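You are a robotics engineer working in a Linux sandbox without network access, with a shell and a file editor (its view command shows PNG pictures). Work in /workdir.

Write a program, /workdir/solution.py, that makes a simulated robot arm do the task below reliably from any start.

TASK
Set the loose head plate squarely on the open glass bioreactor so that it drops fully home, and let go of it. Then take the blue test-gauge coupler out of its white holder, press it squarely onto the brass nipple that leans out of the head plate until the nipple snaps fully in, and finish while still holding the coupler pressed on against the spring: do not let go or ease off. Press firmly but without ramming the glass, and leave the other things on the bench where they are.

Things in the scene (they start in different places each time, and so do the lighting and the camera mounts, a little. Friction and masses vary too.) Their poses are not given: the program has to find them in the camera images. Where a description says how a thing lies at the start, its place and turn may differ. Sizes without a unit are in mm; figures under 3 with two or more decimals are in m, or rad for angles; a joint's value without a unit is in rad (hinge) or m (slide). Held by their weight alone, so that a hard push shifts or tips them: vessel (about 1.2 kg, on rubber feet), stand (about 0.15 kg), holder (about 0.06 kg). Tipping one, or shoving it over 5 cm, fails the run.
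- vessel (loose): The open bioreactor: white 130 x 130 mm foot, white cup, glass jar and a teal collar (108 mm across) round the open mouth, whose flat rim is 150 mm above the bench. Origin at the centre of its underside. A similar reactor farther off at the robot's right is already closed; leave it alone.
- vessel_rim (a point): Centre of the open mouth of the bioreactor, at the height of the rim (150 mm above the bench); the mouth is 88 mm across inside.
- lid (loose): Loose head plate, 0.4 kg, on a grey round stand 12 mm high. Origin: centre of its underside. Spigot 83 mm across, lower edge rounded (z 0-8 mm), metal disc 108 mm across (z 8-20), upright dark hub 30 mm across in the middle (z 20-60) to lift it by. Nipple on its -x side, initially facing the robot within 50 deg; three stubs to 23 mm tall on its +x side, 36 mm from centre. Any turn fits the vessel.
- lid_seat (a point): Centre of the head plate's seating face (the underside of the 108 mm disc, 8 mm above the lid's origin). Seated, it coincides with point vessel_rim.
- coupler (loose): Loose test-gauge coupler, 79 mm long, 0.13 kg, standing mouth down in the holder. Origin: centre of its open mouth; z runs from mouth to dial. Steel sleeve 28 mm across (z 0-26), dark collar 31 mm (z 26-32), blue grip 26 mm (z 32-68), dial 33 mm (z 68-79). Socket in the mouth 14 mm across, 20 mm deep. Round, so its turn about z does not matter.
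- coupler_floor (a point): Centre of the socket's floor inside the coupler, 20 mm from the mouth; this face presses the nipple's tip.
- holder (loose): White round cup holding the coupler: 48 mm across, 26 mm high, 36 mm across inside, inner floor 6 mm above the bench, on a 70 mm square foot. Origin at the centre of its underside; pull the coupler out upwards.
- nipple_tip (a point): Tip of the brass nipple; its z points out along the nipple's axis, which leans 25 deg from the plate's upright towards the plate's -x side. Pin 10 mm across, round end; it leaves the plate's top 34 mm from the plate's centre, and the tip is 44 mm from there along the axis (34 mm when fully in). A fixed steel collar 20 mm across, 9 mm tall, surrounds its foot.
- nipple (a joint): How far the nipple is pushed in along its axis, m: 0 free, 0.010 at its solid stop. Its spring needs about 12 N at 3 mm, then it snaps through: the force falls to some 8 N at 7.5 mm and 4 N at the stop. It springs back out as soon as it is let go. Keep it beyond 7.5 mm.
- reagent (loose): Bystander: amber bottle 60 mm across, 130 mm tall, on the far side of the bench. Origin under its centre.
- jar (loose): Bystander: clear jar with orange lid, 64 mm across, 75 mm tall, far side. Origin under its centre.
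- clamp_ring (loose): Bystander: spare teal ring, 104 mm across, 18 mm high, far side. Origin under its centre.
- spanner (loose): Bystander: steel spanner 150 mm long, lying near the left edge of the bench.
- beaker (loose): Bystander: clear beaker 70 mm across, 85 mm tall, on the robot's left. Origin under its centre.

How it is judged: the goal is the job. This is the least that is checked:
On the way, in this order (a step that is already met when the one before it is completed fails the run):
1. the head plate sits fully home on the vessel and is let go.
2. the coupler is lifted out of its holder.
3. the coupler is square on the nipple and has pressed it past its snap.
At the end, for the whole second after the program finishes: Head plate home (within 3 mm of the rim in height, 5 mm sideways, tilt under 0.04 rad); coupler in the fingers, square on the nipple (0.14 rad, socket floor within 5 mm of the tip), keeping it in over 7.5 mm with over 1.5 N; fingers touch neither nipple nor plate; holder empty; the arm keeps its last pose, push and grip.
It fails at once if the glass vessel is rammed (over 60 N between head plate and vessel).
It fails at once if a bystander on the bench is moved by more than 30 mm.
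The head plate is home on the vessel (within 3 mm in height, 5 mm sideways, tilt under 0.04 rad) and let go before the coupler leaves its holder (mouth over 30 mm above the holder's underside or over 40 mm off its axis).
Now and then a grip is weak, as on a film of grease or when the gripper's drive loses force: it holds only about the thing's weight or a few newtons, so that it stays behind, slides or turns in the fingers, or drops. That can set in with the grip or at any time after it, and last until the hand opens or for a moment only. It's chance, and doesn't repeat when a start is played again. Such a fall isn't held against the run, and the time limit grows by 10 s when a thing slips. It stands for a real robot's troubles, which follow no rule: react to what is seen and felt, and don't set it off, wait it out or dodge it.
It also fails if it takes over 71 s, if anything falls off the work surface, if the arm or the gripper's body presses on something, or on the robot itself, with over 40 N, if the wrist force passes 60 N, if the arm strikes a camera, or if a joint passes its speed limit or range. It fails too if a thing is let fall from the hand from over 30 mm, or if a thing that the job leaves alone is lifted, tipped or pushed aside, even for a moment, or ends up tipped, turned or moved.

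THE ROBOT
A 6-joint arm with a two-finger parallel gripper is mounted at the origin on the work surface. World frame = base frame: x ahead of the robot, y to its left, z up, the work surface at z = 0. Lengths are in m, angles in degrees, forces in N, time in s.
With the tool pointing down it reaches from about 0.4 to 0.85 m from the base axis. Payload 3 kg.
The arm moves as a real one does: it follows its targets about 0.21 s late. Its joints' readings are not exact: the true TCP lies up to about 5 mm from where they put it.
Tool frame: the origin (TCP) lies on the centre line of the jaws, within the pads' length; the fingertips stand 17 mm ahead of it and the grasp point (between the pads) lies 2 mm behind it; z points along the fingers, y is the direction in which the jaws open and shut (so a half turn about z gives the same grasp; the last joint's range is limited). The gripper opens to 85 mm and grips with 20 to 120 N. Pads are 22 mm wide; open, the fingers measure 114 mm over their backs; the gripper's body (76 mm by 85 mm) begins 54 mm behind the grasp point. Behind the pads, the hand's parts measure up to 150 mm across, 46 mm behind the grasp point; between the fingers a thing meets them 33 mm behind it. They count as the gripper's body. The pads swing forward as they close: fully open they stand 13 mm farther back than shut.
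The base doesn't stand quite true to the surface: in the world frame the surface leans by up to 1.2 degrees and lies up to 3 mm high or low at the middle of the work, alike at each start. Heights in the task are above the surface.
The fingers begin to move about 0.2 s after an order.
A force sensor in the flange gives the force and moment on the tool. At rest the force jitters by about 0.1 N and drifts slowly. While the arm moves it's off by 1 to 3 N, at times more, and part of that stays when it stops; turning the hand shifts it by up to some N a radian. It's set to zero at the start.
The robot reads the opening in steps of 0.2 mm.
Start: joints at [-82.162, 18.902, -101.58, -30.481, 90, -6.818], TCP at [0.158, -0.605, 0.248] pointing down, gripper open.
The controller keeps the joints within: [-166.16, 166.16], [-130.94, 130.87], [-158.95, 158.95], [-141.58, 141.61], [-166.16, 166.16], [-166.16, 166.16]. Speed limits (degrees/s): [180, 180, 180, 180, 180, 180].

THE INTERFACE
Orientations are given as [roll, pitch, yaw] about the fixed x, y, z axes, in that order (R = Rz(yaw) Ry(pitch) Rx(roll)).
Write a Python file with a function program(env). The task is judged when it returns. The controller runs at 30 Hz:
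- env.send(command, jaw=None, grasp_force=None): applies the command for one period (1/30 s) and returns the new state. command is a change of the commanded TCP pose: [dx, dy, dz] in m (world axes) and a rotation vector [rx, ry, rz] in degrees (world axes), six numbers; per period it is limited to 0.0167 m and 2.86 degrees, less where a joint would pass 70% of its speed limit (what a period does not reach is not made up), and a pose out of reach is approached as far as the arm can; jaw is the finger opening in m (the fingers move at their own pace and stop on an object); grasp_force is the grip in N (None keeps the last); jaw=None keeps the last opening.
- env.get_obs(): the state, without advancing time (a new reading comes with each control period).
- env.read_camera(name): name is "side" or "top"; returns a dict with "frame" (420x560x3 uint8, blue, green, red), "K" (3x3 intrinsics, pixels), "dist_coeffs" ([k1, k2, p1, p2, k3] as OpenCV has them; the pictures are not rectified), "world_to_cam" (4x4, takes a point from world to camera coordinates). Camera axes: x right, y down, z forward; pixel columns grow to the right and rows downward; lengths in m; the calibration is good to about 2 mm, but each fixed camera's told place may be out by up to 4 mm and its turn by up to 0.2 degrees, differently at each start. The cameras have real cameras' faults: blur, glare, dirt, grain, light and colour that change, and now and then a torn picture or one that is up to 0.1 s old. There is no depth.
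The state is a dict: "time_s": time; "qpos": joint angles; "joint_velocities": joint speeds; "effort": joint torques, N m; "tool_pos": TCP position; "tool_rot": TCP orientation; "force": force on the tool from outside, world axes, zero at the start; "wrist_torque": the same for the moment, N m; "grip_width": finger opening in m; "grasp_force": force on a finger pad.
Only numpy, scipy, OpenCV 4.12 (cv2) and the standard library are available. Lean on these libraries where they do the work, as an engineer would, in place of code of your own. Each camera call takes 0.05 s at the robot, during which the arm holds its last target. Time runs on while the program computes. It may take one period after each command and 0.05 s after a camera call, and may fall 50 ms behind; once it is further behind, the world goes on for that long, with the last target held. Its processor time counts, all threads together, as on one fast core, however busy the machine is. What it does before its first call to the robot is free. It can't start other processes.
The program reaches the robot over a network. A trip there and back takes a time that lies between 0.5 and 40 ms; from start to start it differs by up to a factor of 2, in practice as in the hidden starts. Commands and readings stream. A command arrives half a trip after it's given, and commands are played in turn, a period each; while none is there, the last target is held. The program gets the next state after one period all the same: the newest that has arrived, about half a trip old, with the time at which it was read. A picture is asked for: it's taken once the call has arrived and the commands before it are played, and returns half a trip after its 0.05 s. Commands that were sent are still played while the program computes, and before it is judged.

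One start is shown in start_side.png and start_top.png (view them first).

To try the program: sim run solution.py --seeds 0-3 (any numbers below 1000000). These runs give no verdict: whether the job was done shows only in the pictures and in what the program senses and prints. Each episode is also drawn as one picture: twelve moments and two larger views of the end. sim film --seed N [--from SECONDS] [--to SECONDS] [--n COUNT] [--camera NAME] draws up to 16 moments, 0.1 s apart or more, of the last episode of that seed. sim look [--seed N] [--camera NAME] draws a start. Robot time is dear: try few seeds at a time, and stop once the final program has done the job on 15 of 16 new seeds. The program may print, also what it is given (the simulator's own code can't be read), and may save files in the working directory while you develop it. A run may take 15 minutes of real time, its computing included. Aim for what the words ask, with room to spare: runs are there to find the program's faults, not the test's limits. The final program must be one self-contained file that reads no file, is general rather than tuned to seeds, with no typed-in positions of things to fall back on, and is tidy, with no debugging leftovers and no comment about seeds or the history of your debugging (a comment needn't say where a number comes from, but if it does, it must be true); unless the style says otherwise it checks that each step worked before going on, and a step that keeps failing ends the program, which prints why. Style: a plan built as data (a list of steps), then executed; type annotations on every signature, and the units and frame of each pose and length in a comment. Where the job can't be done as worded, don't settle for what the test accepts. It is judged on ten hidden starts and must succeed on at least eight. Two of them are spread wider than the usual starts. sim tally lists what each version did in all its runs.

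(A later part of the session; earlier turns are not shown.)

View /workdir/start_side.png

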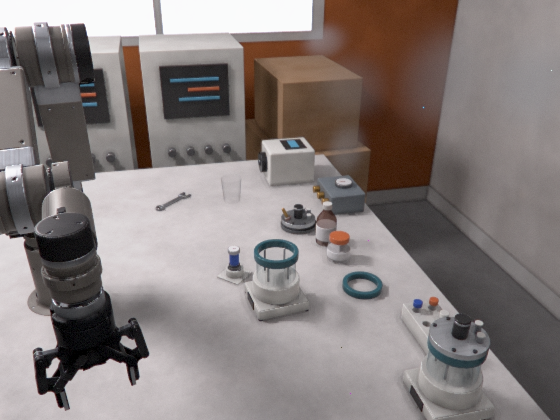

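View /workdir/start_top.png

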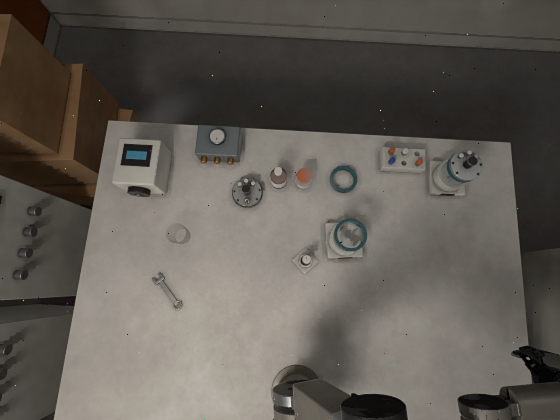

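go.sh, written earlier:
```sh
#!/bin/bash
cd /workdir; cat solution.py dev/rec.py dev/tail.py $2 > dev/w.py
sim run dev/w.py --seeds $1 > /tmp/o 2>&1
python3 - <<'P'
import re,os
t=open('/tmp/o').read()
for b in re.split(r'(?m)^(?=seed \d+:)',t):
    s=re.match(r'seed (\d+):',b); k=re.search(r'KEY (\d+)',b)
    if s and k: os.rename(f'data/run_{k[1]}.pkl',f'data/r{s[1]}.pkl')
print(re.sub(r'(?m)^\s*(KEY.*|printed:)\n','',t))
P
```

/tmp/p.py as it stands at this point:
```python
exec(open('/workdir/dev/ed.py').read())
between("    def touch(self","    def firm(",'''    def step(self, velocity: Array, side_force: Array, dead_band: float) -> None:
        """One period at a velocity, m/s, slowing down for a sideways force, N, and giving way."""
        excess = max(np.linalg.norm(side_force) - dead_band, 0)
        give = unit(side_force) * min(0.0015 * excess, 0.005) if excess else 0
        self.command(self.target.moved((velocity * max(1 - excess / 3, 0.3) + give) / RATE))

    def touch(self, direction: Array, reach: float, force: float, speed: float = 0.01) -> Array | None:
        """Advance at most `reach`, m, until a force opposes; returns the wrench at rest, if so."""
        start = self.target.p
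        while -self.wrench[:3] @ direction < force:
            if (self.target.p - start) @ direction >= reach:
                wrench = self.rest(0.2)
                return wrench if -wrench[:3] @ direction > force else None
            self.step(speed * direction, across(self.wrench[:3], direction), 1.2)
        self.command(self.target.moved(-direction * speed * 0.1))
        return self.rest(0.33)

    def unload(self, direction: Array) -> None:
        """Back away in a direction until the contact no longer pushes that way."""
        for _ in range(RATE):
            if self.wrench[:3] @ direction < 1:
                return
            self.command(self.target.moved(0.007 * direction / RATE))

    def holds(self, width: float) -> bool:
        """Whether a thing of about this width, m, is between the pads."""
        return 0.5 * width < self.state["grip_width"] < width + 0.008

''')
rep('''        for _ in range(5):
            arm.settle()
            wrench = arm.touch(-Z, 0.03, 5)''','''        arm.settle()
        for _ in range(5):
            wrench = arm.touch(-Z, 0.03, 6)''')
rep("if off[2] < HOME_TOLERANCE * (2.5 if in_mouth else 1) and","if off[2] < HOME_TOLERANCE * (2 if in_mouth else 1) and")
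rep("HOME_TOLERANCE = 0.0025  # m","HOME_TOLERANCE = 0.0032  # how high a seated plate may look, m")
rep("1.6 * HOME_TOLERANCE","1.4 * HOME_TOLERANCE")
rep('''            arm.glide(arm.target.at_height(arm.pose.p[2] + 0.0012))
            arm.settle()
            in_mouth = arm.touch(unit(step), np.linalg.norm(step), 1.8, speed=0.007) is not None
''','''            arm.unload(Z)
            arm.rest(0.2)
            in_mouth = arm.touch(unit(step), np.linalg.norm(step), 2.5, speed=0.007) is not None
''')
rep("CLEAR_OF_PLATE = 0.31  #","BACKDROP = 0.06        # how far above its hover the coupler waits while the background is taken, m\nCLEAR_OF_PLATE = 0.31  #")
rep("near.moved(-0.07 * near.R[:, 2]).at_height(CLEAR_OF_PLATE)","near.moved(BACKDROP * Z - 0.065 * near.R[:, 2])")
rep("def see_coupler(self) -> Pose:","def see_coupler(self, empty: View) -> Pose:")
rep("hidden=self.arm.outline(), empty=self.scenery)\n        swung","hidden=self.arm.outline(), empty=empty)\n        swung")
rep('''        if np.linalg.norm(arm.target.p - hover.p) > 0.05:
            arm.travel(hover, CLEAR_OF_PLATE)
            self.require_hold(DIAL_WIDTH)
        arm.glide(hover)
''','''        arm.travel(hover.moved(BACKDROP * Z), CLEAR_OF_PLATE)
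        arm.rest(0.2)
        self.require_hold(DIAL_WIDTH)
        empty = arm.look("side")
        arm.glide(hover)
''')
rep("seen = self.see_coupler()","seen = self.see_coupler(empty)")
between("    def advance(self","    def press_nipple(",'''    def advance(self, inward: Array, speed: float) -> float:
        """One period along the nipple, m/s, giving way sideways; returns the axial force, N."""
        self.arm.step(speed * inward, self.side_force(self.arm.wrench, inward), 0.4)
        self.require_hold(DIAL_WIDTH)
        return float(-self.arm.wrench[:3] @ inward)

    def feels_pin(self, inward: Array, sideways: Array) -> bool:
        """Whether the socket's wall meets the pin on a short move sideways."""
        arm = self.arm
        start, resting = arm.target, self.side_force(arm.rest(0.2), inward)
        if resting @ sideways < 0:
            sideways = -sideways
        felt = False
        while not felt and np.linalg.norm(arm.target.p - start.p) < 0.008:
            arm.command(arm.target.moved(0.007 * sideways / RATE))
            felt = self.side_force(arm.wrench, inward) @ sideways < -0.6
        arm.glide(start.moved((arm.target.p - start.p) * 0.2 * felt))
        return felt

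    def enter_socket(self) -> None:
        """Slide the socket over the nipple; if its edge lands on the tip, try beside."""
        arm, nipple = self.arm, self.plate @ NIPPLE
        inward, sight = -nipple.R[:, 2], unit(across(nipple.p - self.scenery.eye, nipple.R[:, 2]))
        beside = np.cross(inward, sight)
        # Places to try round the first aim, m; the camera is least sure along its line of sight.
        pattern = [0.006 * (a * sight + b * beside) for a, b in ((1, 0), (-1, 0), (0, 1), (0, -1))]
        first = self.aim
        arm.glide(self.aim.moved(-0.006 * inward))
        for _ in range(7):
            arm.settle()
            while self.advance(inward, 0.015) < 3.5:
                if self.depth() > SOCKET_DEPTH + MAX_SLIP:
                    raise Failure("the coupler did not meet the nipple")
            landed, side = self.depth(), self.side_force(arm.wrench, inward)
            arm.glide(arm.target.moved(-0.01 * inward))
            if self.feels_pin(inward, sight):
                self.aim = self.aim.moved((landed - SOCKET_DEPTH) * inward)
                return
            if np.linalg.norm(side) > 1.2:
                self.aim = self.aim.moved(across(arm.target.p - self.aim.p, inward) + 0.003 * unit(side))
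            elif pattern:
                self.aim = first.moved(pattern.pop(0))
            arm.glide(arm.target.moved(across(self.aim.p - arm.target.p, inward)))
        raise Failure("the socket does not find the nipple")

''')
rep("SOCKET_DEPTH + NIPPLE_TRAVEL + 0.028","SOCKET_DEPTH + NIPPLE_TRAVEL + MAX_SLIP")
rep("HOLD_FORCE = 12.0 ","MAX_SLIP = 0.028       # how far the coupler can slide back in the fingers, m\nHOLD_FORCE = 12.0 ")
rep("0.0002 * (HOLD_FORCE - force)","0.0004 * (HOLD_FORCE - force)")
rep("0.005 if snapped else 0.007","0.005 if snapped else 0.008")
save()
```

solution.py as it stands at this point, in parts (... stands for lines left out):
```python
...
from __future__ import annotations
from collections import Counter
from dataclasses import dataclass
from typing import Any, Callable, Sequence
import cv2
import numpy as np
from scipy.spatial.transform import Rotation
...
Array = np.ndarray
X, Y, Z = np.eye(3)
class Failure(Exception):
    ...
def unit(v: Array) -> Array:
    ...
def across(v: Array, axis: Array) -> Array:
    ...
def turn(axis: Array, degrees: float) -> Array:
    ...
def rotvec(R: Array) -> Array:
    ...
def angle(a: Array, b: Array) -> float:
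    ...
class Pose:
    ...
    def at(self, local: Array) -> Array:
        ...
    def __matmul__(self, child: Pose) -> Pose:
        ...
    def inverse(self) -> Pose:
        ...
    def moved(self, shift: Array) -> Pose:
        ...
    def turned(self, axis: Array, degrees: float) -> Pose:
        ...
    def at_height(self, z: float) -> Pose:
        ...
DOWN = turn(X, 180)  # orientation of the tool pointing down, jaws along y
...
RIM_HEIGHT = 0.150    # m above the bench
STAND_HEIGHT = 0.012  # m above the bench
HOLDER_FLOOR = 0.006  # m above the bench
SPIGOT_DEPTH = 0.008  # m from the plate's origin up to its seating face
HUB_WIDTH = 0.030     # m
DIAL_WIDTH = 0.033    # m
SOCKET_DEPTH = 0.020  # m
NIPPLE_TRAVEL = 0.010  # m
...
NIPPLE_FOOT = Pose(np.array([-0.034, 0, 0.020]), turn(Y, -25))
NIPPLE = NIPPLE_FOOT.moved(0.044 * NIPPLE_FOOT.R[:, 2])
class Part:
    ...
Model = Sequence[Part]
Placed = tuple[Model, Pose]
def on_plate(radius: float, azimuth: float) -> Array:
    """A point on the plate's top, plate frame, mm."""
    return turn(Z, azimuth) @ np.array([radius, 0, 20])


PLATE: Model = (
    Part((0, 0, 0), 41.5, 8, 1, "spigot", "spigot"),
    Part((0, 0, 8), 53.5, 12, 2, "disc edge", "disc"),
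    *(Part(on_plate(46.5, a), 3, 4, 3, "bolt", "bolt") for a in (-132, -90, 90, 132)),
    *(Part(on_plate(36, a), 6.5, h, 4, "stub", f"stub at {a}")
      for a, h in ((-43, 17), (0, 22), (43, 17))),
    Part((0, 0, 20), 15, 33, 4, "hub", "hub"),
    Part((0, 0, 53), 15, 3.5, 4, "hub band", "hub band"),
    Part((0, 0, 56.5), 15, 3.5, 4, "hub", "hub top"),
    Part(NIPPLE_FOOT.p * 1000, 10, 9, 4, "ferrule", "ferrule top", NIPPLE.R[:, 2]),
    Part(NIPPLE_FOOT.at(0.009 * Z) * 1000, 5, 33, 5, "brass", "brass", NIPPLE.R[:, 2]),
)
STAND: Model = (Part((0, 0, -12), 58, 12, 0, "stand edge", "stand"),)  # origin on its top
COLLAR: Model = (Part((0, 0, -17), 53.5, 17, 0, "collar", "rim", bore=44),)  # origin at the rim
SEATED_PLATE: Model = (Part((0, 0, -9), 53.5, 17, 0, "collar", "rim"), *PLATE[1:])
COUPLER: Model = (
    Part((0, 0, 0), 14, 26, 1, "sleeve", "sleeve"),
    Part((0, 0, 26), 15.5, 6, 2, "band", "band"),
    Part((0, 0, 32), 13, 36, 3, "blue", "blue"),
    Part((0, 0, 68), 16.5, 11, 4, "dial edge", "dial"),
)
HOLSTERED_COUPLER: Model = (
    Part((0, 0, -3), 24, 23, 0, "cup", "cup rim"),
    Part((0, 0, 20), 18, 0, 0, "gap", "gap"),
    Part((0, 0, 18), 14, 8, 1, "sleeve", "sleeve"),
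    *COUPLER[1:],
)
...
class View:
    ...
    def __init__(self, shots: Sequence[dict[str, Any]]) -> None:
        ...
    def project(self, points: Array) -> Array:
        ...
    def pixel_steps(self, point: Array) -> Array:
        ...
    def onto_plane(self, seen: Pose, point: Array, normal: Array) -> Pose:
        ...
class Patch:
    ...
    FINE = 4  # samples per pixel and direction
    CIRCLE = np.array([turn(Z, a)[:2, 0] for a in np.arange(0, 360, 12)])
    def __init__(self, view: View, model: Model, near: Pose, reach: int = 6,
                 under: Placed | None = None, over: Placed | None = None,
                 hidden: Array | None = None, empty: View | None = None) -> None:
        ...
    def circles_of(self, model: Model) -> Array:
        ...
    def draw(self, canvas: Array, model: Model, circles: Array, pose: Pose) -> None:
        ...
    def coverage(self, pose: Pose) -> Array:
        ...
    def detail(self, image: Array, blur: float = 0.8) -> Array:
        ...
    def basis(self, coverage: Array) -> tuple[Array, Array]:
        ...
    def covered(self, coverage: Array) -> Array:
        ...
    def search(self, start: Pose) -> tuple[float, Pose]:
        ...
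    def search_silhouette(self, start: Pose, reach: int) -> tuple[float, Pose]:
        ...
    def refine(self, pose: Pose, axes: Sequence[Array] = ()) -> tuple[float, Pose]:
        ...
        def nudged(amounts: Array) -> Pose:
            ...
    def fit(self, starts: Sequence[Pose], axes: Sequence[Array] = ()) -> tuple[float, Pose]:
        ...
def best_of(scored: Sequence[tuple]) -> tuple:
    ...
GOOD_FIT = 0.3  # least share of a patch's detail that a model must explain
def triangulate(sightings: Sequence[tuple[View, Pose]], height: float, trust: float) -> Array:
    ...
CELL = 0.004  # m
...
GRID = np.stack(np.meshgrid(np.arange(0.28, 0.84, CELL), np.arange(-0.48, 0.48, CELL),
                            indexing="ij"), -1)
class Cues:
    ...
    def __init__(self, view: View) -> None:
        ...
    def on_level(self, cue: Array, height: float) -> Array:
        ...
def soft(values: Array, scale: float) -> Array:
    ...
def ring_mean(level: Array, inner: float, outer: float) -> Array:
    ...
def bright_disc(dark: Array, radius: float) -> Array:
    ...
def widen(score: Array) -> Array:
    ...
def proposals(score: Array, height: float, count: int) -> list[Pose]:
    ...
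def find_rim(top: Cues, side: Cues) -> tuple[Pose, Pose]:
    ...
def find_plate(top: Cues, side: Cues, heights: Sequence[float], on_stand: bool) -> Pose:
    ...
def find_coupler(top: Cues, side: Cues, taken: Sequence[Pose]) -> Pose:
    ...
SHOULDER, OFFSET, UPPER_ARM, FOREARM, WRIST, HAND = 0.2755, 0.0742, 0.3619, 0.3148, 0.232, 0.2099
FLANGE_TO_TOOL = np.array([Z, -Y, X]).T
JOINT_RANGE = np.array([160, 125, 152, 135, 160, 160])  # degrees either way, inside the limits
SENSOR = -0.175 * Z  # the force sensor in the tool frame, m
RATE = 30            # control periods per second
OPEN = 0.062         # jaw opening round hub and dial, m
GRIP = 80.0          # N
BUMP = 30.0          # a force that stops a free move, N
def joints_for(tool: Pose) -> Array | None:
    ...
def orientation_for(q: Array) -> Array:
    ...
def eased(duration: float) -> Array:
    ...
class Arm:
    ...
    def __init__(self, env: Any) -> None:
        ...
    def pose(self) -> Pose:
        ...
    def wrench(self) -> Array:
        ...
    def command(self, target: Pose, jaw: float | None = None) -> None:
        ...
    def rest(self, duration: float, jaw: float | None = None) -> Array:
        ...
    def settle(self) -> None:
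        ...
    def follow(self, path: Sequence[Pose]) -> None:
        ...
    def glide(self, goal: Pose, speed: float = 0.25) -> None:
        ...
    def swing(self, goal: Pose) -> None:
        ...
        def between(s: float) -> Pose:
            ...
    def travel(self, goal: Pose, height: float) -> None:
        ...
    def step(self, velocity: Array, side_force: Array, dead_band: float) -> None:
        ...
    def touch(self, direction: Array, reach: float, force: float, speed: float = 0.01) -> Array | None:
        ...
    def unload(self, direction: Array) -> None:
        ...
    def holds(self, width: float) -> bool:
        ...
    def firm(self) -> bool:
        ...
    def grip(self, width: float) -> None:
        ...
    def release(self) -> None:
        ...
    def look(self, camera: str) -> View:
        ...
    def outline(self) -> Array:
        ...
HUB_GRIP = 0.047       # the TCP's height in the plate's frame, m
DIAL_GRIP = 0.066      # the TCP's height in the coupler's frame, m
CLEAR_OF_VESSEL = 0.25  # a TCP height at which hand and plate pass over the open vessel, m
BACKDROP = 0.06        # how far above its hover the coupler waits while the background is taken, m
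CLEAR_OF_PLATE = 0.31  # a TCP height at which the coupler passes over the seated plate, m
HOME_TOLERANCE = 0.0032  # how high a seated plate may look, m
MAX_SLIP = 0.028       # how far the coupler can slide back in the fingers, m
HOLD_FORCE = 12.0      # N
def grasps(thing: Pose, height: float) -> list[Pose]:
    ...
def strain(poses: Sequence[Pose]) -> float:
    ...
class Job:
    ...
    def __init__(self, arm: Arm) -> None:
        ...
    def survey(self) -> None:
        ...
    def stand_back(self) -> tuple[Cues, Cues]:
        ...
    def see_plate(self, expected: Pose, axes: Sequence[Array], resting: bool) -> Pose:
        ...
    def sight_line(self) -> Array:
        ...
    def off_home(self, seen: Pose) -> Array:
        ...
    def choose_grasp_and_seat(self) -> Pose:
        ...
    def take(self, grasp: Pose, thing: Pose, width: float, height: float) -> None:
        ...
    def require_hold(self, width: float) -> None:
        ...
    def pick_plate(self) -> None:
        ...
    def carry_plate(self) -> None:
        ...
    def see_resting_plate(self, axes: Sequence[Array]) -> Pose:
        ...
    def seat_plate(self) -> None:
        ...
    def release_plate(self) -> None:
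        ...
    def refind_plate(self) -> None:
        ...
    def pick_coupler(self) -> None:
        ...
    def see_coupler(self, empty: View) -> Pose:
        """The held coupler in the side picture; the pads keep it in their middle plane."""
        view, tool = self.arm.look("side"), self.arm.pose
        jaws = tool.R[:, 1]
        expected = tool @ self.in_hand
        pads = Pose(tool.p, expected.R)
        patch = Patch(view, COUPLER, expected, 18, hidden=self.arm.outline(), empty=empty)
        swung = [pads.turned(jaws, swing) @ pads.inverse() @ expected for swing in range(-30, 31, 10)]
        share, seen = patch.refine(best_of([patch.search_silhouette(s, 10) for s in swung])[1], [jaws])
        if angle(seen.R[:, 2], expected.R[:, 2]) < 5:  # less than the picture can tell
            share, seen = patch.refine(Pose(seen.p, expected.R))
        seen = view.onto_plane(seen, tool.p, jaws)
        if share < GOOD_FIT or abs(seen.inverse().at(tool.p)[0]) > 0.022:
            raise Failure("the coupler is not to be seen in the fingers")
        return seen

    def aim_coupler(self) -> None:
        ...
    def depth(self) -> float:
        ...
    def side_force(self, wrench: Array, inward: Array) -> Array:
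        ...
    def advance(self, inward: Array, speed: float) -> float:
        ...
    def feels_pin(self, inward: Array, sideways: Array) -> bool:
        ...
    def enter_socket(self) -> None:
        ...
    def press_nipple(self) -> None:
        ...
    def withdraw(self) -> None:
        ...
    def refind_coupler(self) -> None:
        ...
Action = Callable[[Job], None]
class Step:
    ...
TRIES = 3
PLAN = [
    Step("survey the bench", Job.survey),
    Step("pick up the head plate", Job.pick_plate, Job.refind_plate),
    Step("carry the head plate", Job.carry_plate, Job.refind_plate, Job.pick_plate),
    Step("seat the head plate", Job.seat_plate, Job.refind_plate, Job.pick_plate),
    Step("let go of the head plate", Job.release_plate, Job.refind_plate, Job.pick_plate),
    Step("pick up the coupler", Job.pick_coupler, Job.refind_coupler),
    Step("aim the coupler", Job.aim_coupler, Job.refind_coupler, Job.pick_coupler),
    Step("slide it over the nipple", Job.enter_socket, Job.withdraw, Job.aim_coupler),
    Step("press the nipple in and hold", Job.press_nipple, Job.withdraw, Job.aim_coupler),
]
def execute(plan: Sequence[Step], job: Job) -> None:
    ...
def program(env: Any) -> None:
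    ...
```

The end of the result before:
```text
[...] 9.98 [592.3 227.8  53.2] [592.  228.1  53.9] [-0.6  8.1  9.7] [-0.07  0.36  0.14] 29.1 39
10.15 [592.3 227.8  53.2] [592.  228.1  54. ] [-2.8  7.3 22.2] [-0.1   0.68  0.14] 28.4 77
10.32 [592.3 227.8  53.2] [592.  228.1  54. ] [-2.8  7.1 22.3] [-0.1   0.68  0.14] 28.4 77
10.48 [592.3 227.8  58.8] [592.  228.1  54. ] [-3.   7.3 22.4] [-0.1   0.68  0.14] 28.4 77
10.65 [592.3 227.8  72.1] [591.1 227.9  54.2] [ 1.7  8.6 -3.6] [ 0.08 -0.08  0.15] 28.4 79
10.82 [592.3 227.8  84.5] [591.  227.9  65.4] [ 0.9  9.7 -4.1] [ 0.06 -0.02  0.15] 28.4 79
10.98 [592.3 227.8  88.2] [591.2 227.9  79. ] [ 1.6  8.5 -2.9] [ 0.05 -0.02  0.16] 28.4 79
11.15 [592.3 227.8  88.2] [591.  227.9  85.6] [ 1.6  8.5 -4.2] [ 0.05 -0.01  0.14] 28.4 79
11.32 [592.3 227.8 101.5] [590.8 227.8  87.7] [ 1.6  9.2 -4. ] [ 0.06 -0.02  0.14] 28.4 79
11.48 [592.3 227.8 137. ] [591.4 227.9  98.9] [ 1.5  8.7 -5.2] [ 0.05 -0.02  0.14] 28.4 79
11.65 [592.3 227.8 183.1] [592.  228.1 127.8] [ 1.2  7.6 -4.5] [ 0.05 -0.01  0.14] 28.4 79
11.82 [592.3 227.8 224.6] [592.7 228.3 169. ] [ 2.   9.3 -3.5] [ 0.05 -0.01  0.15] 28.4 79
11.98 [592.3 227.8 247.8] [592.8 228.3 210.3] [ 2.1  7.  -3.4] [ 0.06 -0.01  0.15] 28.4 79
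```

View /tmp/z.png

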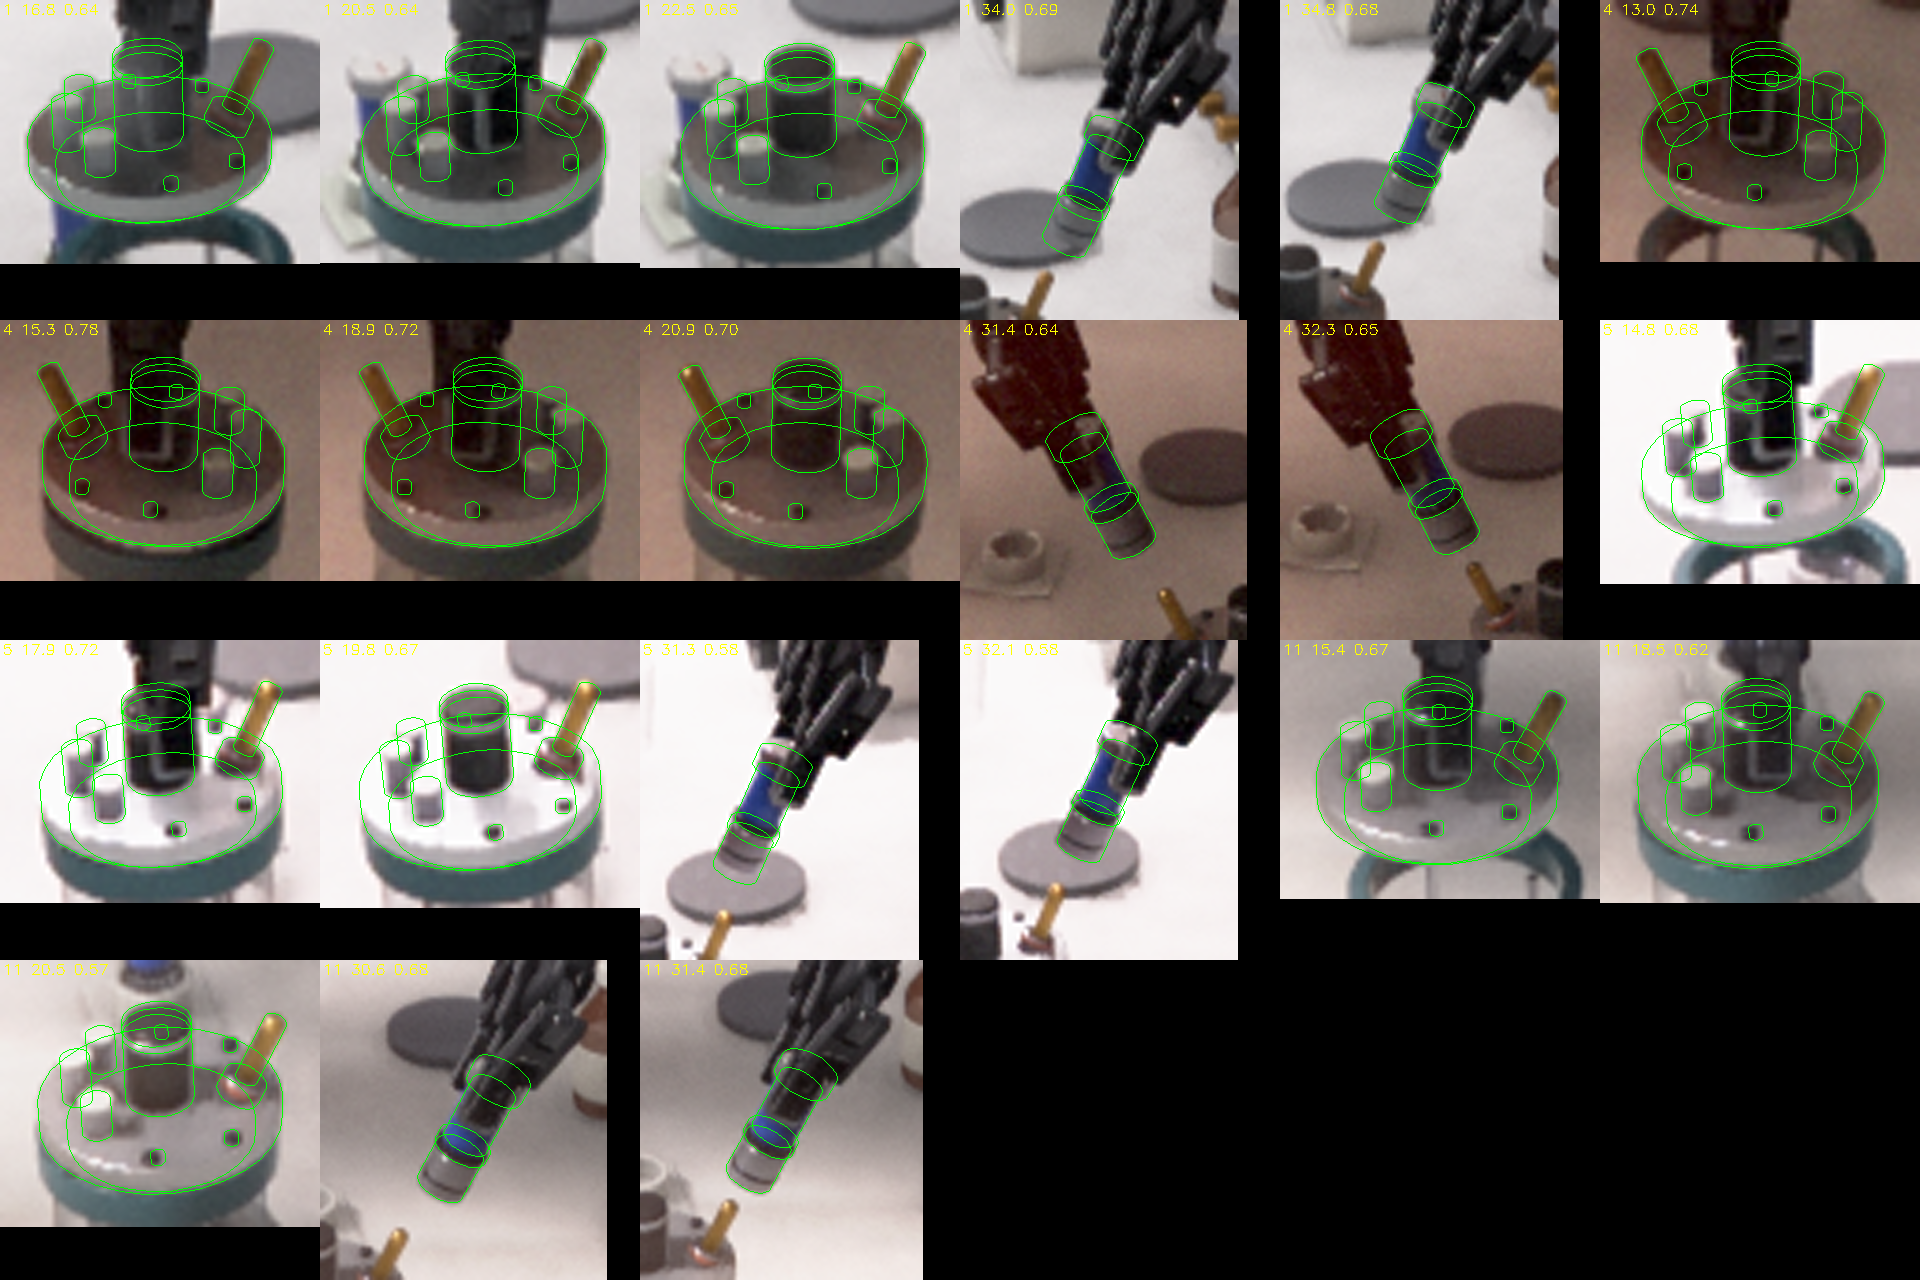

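```bash
cd /workdir; cat > dev/t9.py <<'E'
import sys; sys.path.insert(0,'.')
import solution as S
from solution import *
import pickle
np.set_printoptions(precision=1,suppress=True,linewidth=200)
def cases(L):
  for f in L:
    log,shots=pickle.load(open(f'data/r{f}.pkl','rb'))[:2]
    V=[(shots[i][1],View([s[2] for s in shots[i:i+3]])) for i in range(0,len(shots),3)]
    V=[(o,v) for o,v in V if angle(Rotation.from_euler('xyz',o['tool_rot'],degrees=True).as_matrix()[:,2],-Z)>15]
    for o,v in V[1:]: yield f,o,v,V[0][1]
C=list(cases((1,4,5,11)))
def run(o,v,e):
    class E:
        def get_obs(s): return o
        def read_camera(s,n): pass
    a=Arm(E()); a.look=lambda n:v; j=Job(a); j.in_hand=Pose(.066*Z,DOWN)
    q=j.see_coupler(e); return a.pose.inverse().at(q.p)*1e3, Patch(v,S.COUPLER,q,6,hidden=a.outline(),empty=e).refine(q)[0]
base=COUPLER
for z in (None,3,4,5,6,7,8):
    S.COUPLER=base if z is None else (Part((0,0,0),14,z,1,'sleeve','sleeve'),Part((0,0,z),14,2,1,'groove','groove'),Part((0,0,z+2),14,24-z,1,'sleeve','sleeve'),*base[1:])
    r=[run(o,v,e) for f,o,v,e in C]; print(z,'%.3f'%np.mean([x[1] for x in r]),*[x[0][[0,2]] for x in r])
E
python3 dev/t9.py
```

```text
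None 0.645 [ 1.4 81.6] [ 1.1 75.4] [-3.3 67.4] [-3.4 67.6] [-7.9 68.3] [-7.6 68.4] [-5.6 67. ] [-5.4 66.8]
3 0.647 [ 1.4 81.5] [ 1.  75.3] [-3.4 67.4] [-3.4 67.6] [-7.8 68.4] [-7.6 68.5] [-5.6 67. ] [-5.4 66.8]
4 0.644 [ 1.5 81.4] [ 0.9 75.3] [-3.3 67.4] [-3.4 67.6] [-7.8 68.2] [-7.6 68.5] [-5.6 67. ] [-5.4 66.8]
5 0.651 [ 1.4 81.5] [ 1. 75.] [-3.3 67.3] [-3.4 67.5] [-8. 68.] [-7.6 68.2] [-5.7 67. ] [-5.4 66.6]
6 0.667 [ 1.4 81.5] [ 1.  74.8] [-3.3 67.3] [-3.4 67.4] [-7.9 68.1] [-7.8 68.1] [-5.6 67. ] [-5.4 66.7]
7 0.680 [ 1.4 81.5] [ 1.  75.1] [-3.4 67.6] [-3.4 67.6] [-8.  68.4] [-7.7 68.4] [-5.7 67.2] [-5.4 66.9]
8 0.683 [ 1.4 81.6] [ 1.  75.5] [-3.3 67.7] [-3.4 67.9] [-7.9 69. ] [-7.7 68.8] [-5.7 67.4] [-5.4 67.2]
```

```bash
cd /workdir; cat > /tmp/p.py <<'E'
exec(open('/workdir/dev/ed.py').read())
rep('''    Part((0, 0, 0), 14, 26, 1, "sleeve", "sleeve"),
''','''    Part((0, 0, 0), 14, 7.5, 1, "sleeve", "sleeve"),
    Part((0, 0, 7.5), 14, 2, 2, "groove", "groove"),
    Part((0, 0, 9.5), 14, 16.5, 3, "sleeve", "sleeve"),
''')
rep('15.5, 6, 2, "band"','15.5, 6, 4, "band"'); rep('13, 36, 3, "blue"','13, 36, 5, "blue"'); rep('16.5, 11, 4, "dial edge"','16.5, 11, 6, "dial edge"')
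rep("*COUPLER[1:]","*COUPLER[3:]")
rep('''        share, seen = patch.refine(best_of([patch.search_silhouette(s, 10) for s in swung])[1], [jaws])
''','''        _, rough = best_of([patch.search_silhouette(pose, 10) for pose in swung])
        share, seen = best_of([patch.refine(rough.moved(back * rough.R[:, 2]), [jaws])
                               for back in (0.002, 0.008)])
''')
between("        start = self.target.p\n        while -self.wrench","    def unload(",'''        start = self.target.p
        for _ in range(round(3 * reach / speed * RATE) + RATE):
            arrived = (self.target.p - start) @ direction >= reach
            if arrived or -self.wrench[:3] @ direction > force:
                self.command(self.target.moved(-direction * speed * (0 if arrived else 0.1)))
                wrench = self.rest(0.27)
                if -wrench[:3] @ direction > 0.6 * force:
                    return wrench
                if arrived:
                    break
            self.step(speed * direction, across(self.wrench[:3], direction), 1.2)
        return None

''')
rep('''        self.arm.step(speed * inward, self.side_force(self.arm.wrench, inward), 0.4)
''','''        friction = 0.2 * abs(self.arm.wrench[:3] @ inward)
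        self.arm.step(speed * inward, self.side_force(self.arm.wrench, inward), 0.4 + friction)
''')
save()
E
python3 /tmp/p.py; dev/go.sh 6-10,12-14
```

```text
seed 6: ran (37.29 s, 0.48 s of it while the program computed)
  peaks (forces smoothed over 0.04 s; joint_speed as a share of its limit): {'wrist_N': 17.42, 'joint_speed': 0.33}
      0.7 choose_grasp_and_seat rim [510.8 288.1 149.3] plate [ 698.8 -134.7   11.9] [ 0.   0.  21.3] seat -10
     11.9 see_plate fit 0.78 off [-1.1  0.2 43.2] rot [ 0.  -0.1 -1. ]
     14.7 touch [-2.8 -1.8 14. ] [25.2 47.6  9.2] at [512.5 288.4 190.8]
     14.9 see_plate fit 0.80 off [ 1.3 -0.2  0.9] rot [0. 0. 0.]
     16.8 see_plate fit 0.80 off [ 1.6 -0.1  0.1] rot [-0.9 -0.3 -2.3]
     27.3 see_coupler fit 0.70 innip [ 3.6 -0.2 33.9] ang 0.2 hand [ 1.9  0.  69.8]
     28.2 see_coupler fit 0.77 innip [-0.2  1.3 20.2] ang 0.1 hand [ 2.8 -0.  69.5]
     32.1 feels_pin True depth 15.4
    Done: the nipple snapped at 12 N and is held at its stop with 19 N.
    first 2N at depth 1.6, end depth 30.6, max side 1.4, end side [-0.4 -1.4] drift [1.5 0.3] end t 35.6
seed 7: ran (38.33 s, 0.46 s of it while the program computed)
  peaks (forces smoothed over 0.04 s; joint_speed as a share of its limit): {'wrist_N': 15.84, 'joint_speed': 0.45}
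      0.7 choose_grasp_and_seat rim [589.1 279.  149.1] plate [ 584.  -145.4   10.2] [  0.    0.  -32.5] seat -10
     11.4 see_plate fit 0.61 off [ 0.6 -0.1 40.1] rot [0.3 1.2 0.6]
     14.4 touch [-3.8 -1.5 13.8] [-15.4  50.5   0.4] at [589.3 279.4 191.6]
     14.6 see_plate fit 0.70 off [ 0.9 -0.2  0.4] rot [0. 0. 0.]
     16.5 see_plate fit 0.68 off [ 1.2 -0.3  0.4] rot [-0.1 -0.4 -0.2]
     27.1 see_coupler fit 0.72 innip [-0.3  0.5 34.7] ang 0.2 hand [-2.5 -0.  68.5]
     28.0 see_coupler fit 0.82 innip [-0.4  0.1 19.2] ang 0.2 hand [-1.7  0.  68.3]
     32.6 feels_pin True depth 13.8
    Done: the nipple snapped at 11 N and is held at its stop with 16 N.
    first 2N at depth 20.2, end depth 31.1, max side 3.7, end side [-0.6  0.3] drift [ 1.2 -1.3] end t 36.7
seed 8: stopped at 71.00 s: out of time (71.0 s, 0.68 s of it while the program computed)
  peaks (forces smoothed over 0.04 s; joint_speed as a share of its limit): {'wrist_N': 19.17, 'joint_speed': 0.43}
      0.7 choose_grasp_and_seat rim [552.7 299.6 146.4] plate [ 603.  -196.5    8.2] [  0.    0.  -26.9] seat -10
     11.6 see_plate fit 0.70 off [-0.1  0.  41.2] rot [-0.  -0.1  0.2]
     13.9 touch [-3.  -0.3 12.5] [-71.2  60.8 -10.1] at [553.5 299.5 196.8]
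     14.1 see_plate fit 0.75 off [ 0.5 -0.1  6.2] rot [0. 0. 0.]
     19.6 touch [-7.1 -6.1 13.4] [-95.3 121.4  12.2] at [554.6 306.5 189.4]
     19.8 see_plate fit 0.71 off [ 0.  -0.   1.5] rot [0. 0. 0.]
     21.6 see_plate fit 0.70 off [0.4 0.  1.2] rot [-0.6 -0.1 -1. ]
     32.8 see_coupler fit 0.69 innip [-3.6  0.6 32.4] ang 0.2 hand [-5.7  0.  70.7]
     33.6 see_coupler fit 0.62 innip [-0.7 -1.1 19.2] ang 0.3 hand [-4.3  0.  69.6]
     36.7 feels_pin False depth -9.0
     42.3 feels_pin False depth 24.0
     45.6 feels_pin False depth 25.9
     49.3 feels_pin False depth 31.3
     52.3 feels_pin False depth 27.4
     55.6 feels_pin False depth 27.9
     58.8 feels_pin False depth 27.9
    Could not slide it over the nipple: the socket does not find the nipple.
     63.0 see_coupler fit 0.70 innip [ 0.4  0.7 37.5] ang 0.3 hand [-6.   0.  70.7]
     63.9 see_coupler fit 0.59 innip [ 0.9 -0.4 20.1] ang 0.1 hand [-5.4  0.  69.9]
     69.5 feels_pin False depth 28.5
    first 2N at depth -2.8, end depth 35.2, max side 1.1, end side [ 0.2 -0.5] drift [-1.1  1.2] end t 71.0
seed 9: ran (42.98 s, 0.55 s of it while the program computed)
  peaks (forces smoothed over 0.04 s; joint_speed as a share of its limit): {'wrist_N': 15.85, 'joint_speed': 0.43}
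      0.7 choose_grasp_and_seat rim [627.4 240.4 150.1] plate [ 651.  -240.2    9.7] [  0.   0. -56.] seat -10
     11.6 see_plate fit 0.55 off [ 1.7 -0.4 42.7] rot [-0.  -0.2  1.8]
     14.5 touch [-1.9 -0.5 13.3] [-54.6  25.7  -3.4] at [626.5 241.  190.7]
     14.7 see_plate fit 0.62 off [ 0.1 -0.   1.5] rot [0. 0. 0.]
     16.6 see_plate fit 0.70 off [-0.1  0.   1.8] rot [ 0.  -0.7  1.2]
     26.8 see_coupler fit 0.36 innip [-7.  -0.2 37.9] ang 10.2 hand [-7.9 -0.  64.4]
     27.7 see_coupler fit 0.89 innip [ 3.7 -0.1 21.3] ang 7.8 hand [-3.9 -0.  62.7]
     28.6 see_coupler fit 0.91 innip [-4.   1.4 15.1] ang 0.5 hand [-1.8  0.  62.1]
     29.4 see_coupler fit 0.90 innip [-0.2 -0.3 17.7] ang 0.1 hand [-3.7  0.  63.1]
     34.0 feels_pin False depth 13.8
     37.0 feels_pin True depth 10.6
    Done: the nipple snapped at 11 N and is held at its stop with 17 N.
    first 2N at depth 18.9, end depth 32.0, max side 4.5, end side [-0.4 -1.8] drift [2.  2.7] end t 41.3
seed 10: stopped at 71.00 s: out of time (71.0 s, 1.97 s of it while the program computed)
  peaks (forces smoothed over 0.04 s; joint_speed as a share of its limit): {'wrist_N': 17.72, 'joint_speed': 0.37}
      0.7 choose_grasp_and_seat rim [ 475.  -337.8  146.1] plate [527.7 204.7  12.7] [  0.    0.  -15.9] seat -10
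     13.2 see_plate fit 0.71 off [ 1.7 -0.4 49.5] rot [-0.   0.   1.1]
     15.2 touch [-2.1  1.4 14.1] [85.2 33.2 10.4] at [ 474.  -338.2  194.6]
     15.4 see_plate fit 0.34 off [ 0.6 -0.1 -0.7] rot [0. 0. 0.]
     17.3 see_plate fit 0.65 off [ 0.7 -1.  11.5] rot [ 5.5 -2.4  1.4]
    Could not let go of the head plate: the head plate does not lie home.
     21.2 choose_grasp_and_seat rim [ 475.  -337.8  146.1] plate [ 477.4 -330.5  142.3] [ 6.4 -2.  -8.5] seat -10
     28.9 see_plate fit 0.67 off [ 4.4 -0.9 50.7] rot [-0.3 -1.1  3.9]
     31.9 touch [-2.   2.2 13.6] [86.7 76.6  0.1] at [ 470.8 -338.4  184. ]
     32.1 see_plate fit 0.70 off [-0.6  0.1  2.4] rot [0. 0. 0.]
     34.0 see_plate fit 0.70 off [-0.6  0.1  1.9] rot [-0.2 -0.1  3.8]
     44.5 see_coupler fit 0.76 innip [-1.3 -0.5 38.6] ang 0.2 hand [-2.8 -0.  65. ]
    Could not aim the coupler: the coupler is not to be seen in the fingers.
     53.1 touch [-2.5  2.9 18.7] [76.1 63.9  1.2] at [479.7  -2.6  71.6]
     69.5 see_coupler fit 0.81 innip [ 1.4 -0.4 38.8] ang 0.2 hand [-0.2  0.  64.9]
     70.5 see_coupler fit 0.81 innip [ 0.9 -0.7 20.9] ang 0.2 hand [ 0.3  0.  63.5]
seed 12: ran (37.45 s, 0.49 s of it while the program computed)
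  peaks (forces smoothed over 0.04 s; joint_speed as a share of its limit): {'wrist_N': 17.61, 'joint_speed': 0.4}
      0.7 choose_grasp_and_seat rim [564.  336.7 148.8] plate [ 620.8 -160.6    8.9] [ 0.   0.  25.2] seat -10
     11.8 see_plate fit 0.64 off [-3.1  0.6 42.6] rot [ 0.1  0.2 -0.3]
     14.7 touch [-0.9 -2.3 11.6] [ 2.3 18.6 -0.3] at [567.7 336.  189.7]
     14.9 see_plate fit 0.69 off [ 0.2 -0.   1.4] rot [0. 0. 0.]
     16.9 see_plate fit 0.68 off [0.3 0.1 1.2] rot [-0.9  0.1  0.8]
     26.9 see_coupler fit 0.77 innip [-1.4  0.4 38.8] ang 0.2 hand [-3.6 -0.  64.3]
     27.8 see_coupler fit 0.79 innip [-0.6  0.  19.8] ang 0.1 hand [-3.4  0.  63.7]
     32.3 feels_pin True depth 12.0
    Done: the nipple snapped at 11 N and is held at its stop with 19 N.
    first 2N at depth 19.4, end depth 31.4, max side 2.1, end side [ 1.6 -1.2] drift [-0.5  1. ] end t 35.8
seed 13: ran (43.87 s, 0.51 s of it while the program computed)
  peaks (forces smoothed over 0.04 s; joint_speed as a share of its limit): {'wrist_N': 19.41, 'joint_speed': 0.44}
      0.7 choose_grasp_and_seat rim [ 636.1 -103.5  146. ] plate [522.  308.    9.1] [ 0.  0. 46.] seat -20
     13.2 see_plate fit 0.66 off [-0.8  0.3 49.9] rot [-0.2 -0.8  0.7]
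     15.2 touch [-3.2  0.3 13.6] [55.4 50.   9.2] at [ 637.6 -104.3  194.1]
     15.4 see_plate fit 0.66 off [-0.2  0.1 11.7] rot [0. 0. 0.]
     20.7 touch [-2.   0.9 11.7] [80.7 35.8  8.7] at [ 635.9 -111.1  186.2]
     20.9 see_plate fit 0.68 off [-0.   0.   0.3] rot [0. 0. 0.]
     22.8 see_plate fit 0.72 off [ 0.3 -0.2  0.5] rot [ 0.3 -0.9  0.4]
     33.5 see_coupler fit 0.85 innip [-3.3 -0.1 36.8] ang 0.1 hand [-4.3  0.  65.5]
     34.4 see_coupler fit 0.82 innip [-0.1 -0.8 19.1] ang 0.1 hand [-3.2  0.  64.9]
     38.5 feels_pin True depth 12.9
    Done: the nipple snapped at 12 N and is held at its stop with 18 N.
    first 2N at depth 19.6, end depth 31.4, max side 1.8, end side [-0.8  1.6] drift [1.2 0.8] end t 42.2
seed 14: ran (35.83 s, 0.75 s of it while the program computed)
  peaks (forces smoothed over 0.04 s; joint_speed as a share of its limit): {'wrist_N': 17.32, 'joint_speed': 0.46}
      1.0 choose_grasp_and_seat rim [582.3 119.  144.9] plate [ 502.2 -156.9    6. ] [  0.    0.  -27.9] seat -10
     10.9 see_plate fit 0.73 off [ 0.9 -0.2 46.5] rot [0.  0.1 0.6]
     13.8 touch [-5.4 -2.9 15.3] [-42.   91.    3.4] at [582.2 118.8 187.3]
     14.0 see_plate fit 0.74 off [ 0.2 -0.   2.2] rot [0. 0. 0.]
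     15.9 see_plate fit 0.71 off [0.5 0.  1.4] rot [-1.1 -0.2  0.3]
     25.2 see_coupler fit 0.71 innip [-2.3 -0.3 35.4] ang 0.1 hand [-3.3  0.  66.9]
     26.1 see_coupler fit 0.68 innip [-1.2  0.4 19. ] ang 0.2 hand [-1.9  0.  66.4]
     30.1 feels_pin True depth 12.9
    Done: the nipple snapped at 11 N and is held at its stop with 18 N.
    first 2N at depth 0.1, end depth 31.6, max side 3.0, end side [-0.2  0.9] drift [2.  0.3] end t 34.2
seed 6 drawn, picture: /workdir/pics/film_37_6.png
seed 7 drawn, picture: /workdir/pics/film_37_7.png
seed 8 drawn, picture: /workdir/pics/film_37_8.png
seed 9 drawn, picture: /workdir/pics/film_37_9.png
seed 10 drawn, picture: /workdir/pics/film_37_10.png
seed 12 drawn, picture: /workdir/pics/film_37_12.png
seed 13 drawn, picture: /workdir/pics/film_37_13.png
seed 14 drawn, picture: /workdir/pics/film_37_14.png
8 run
```

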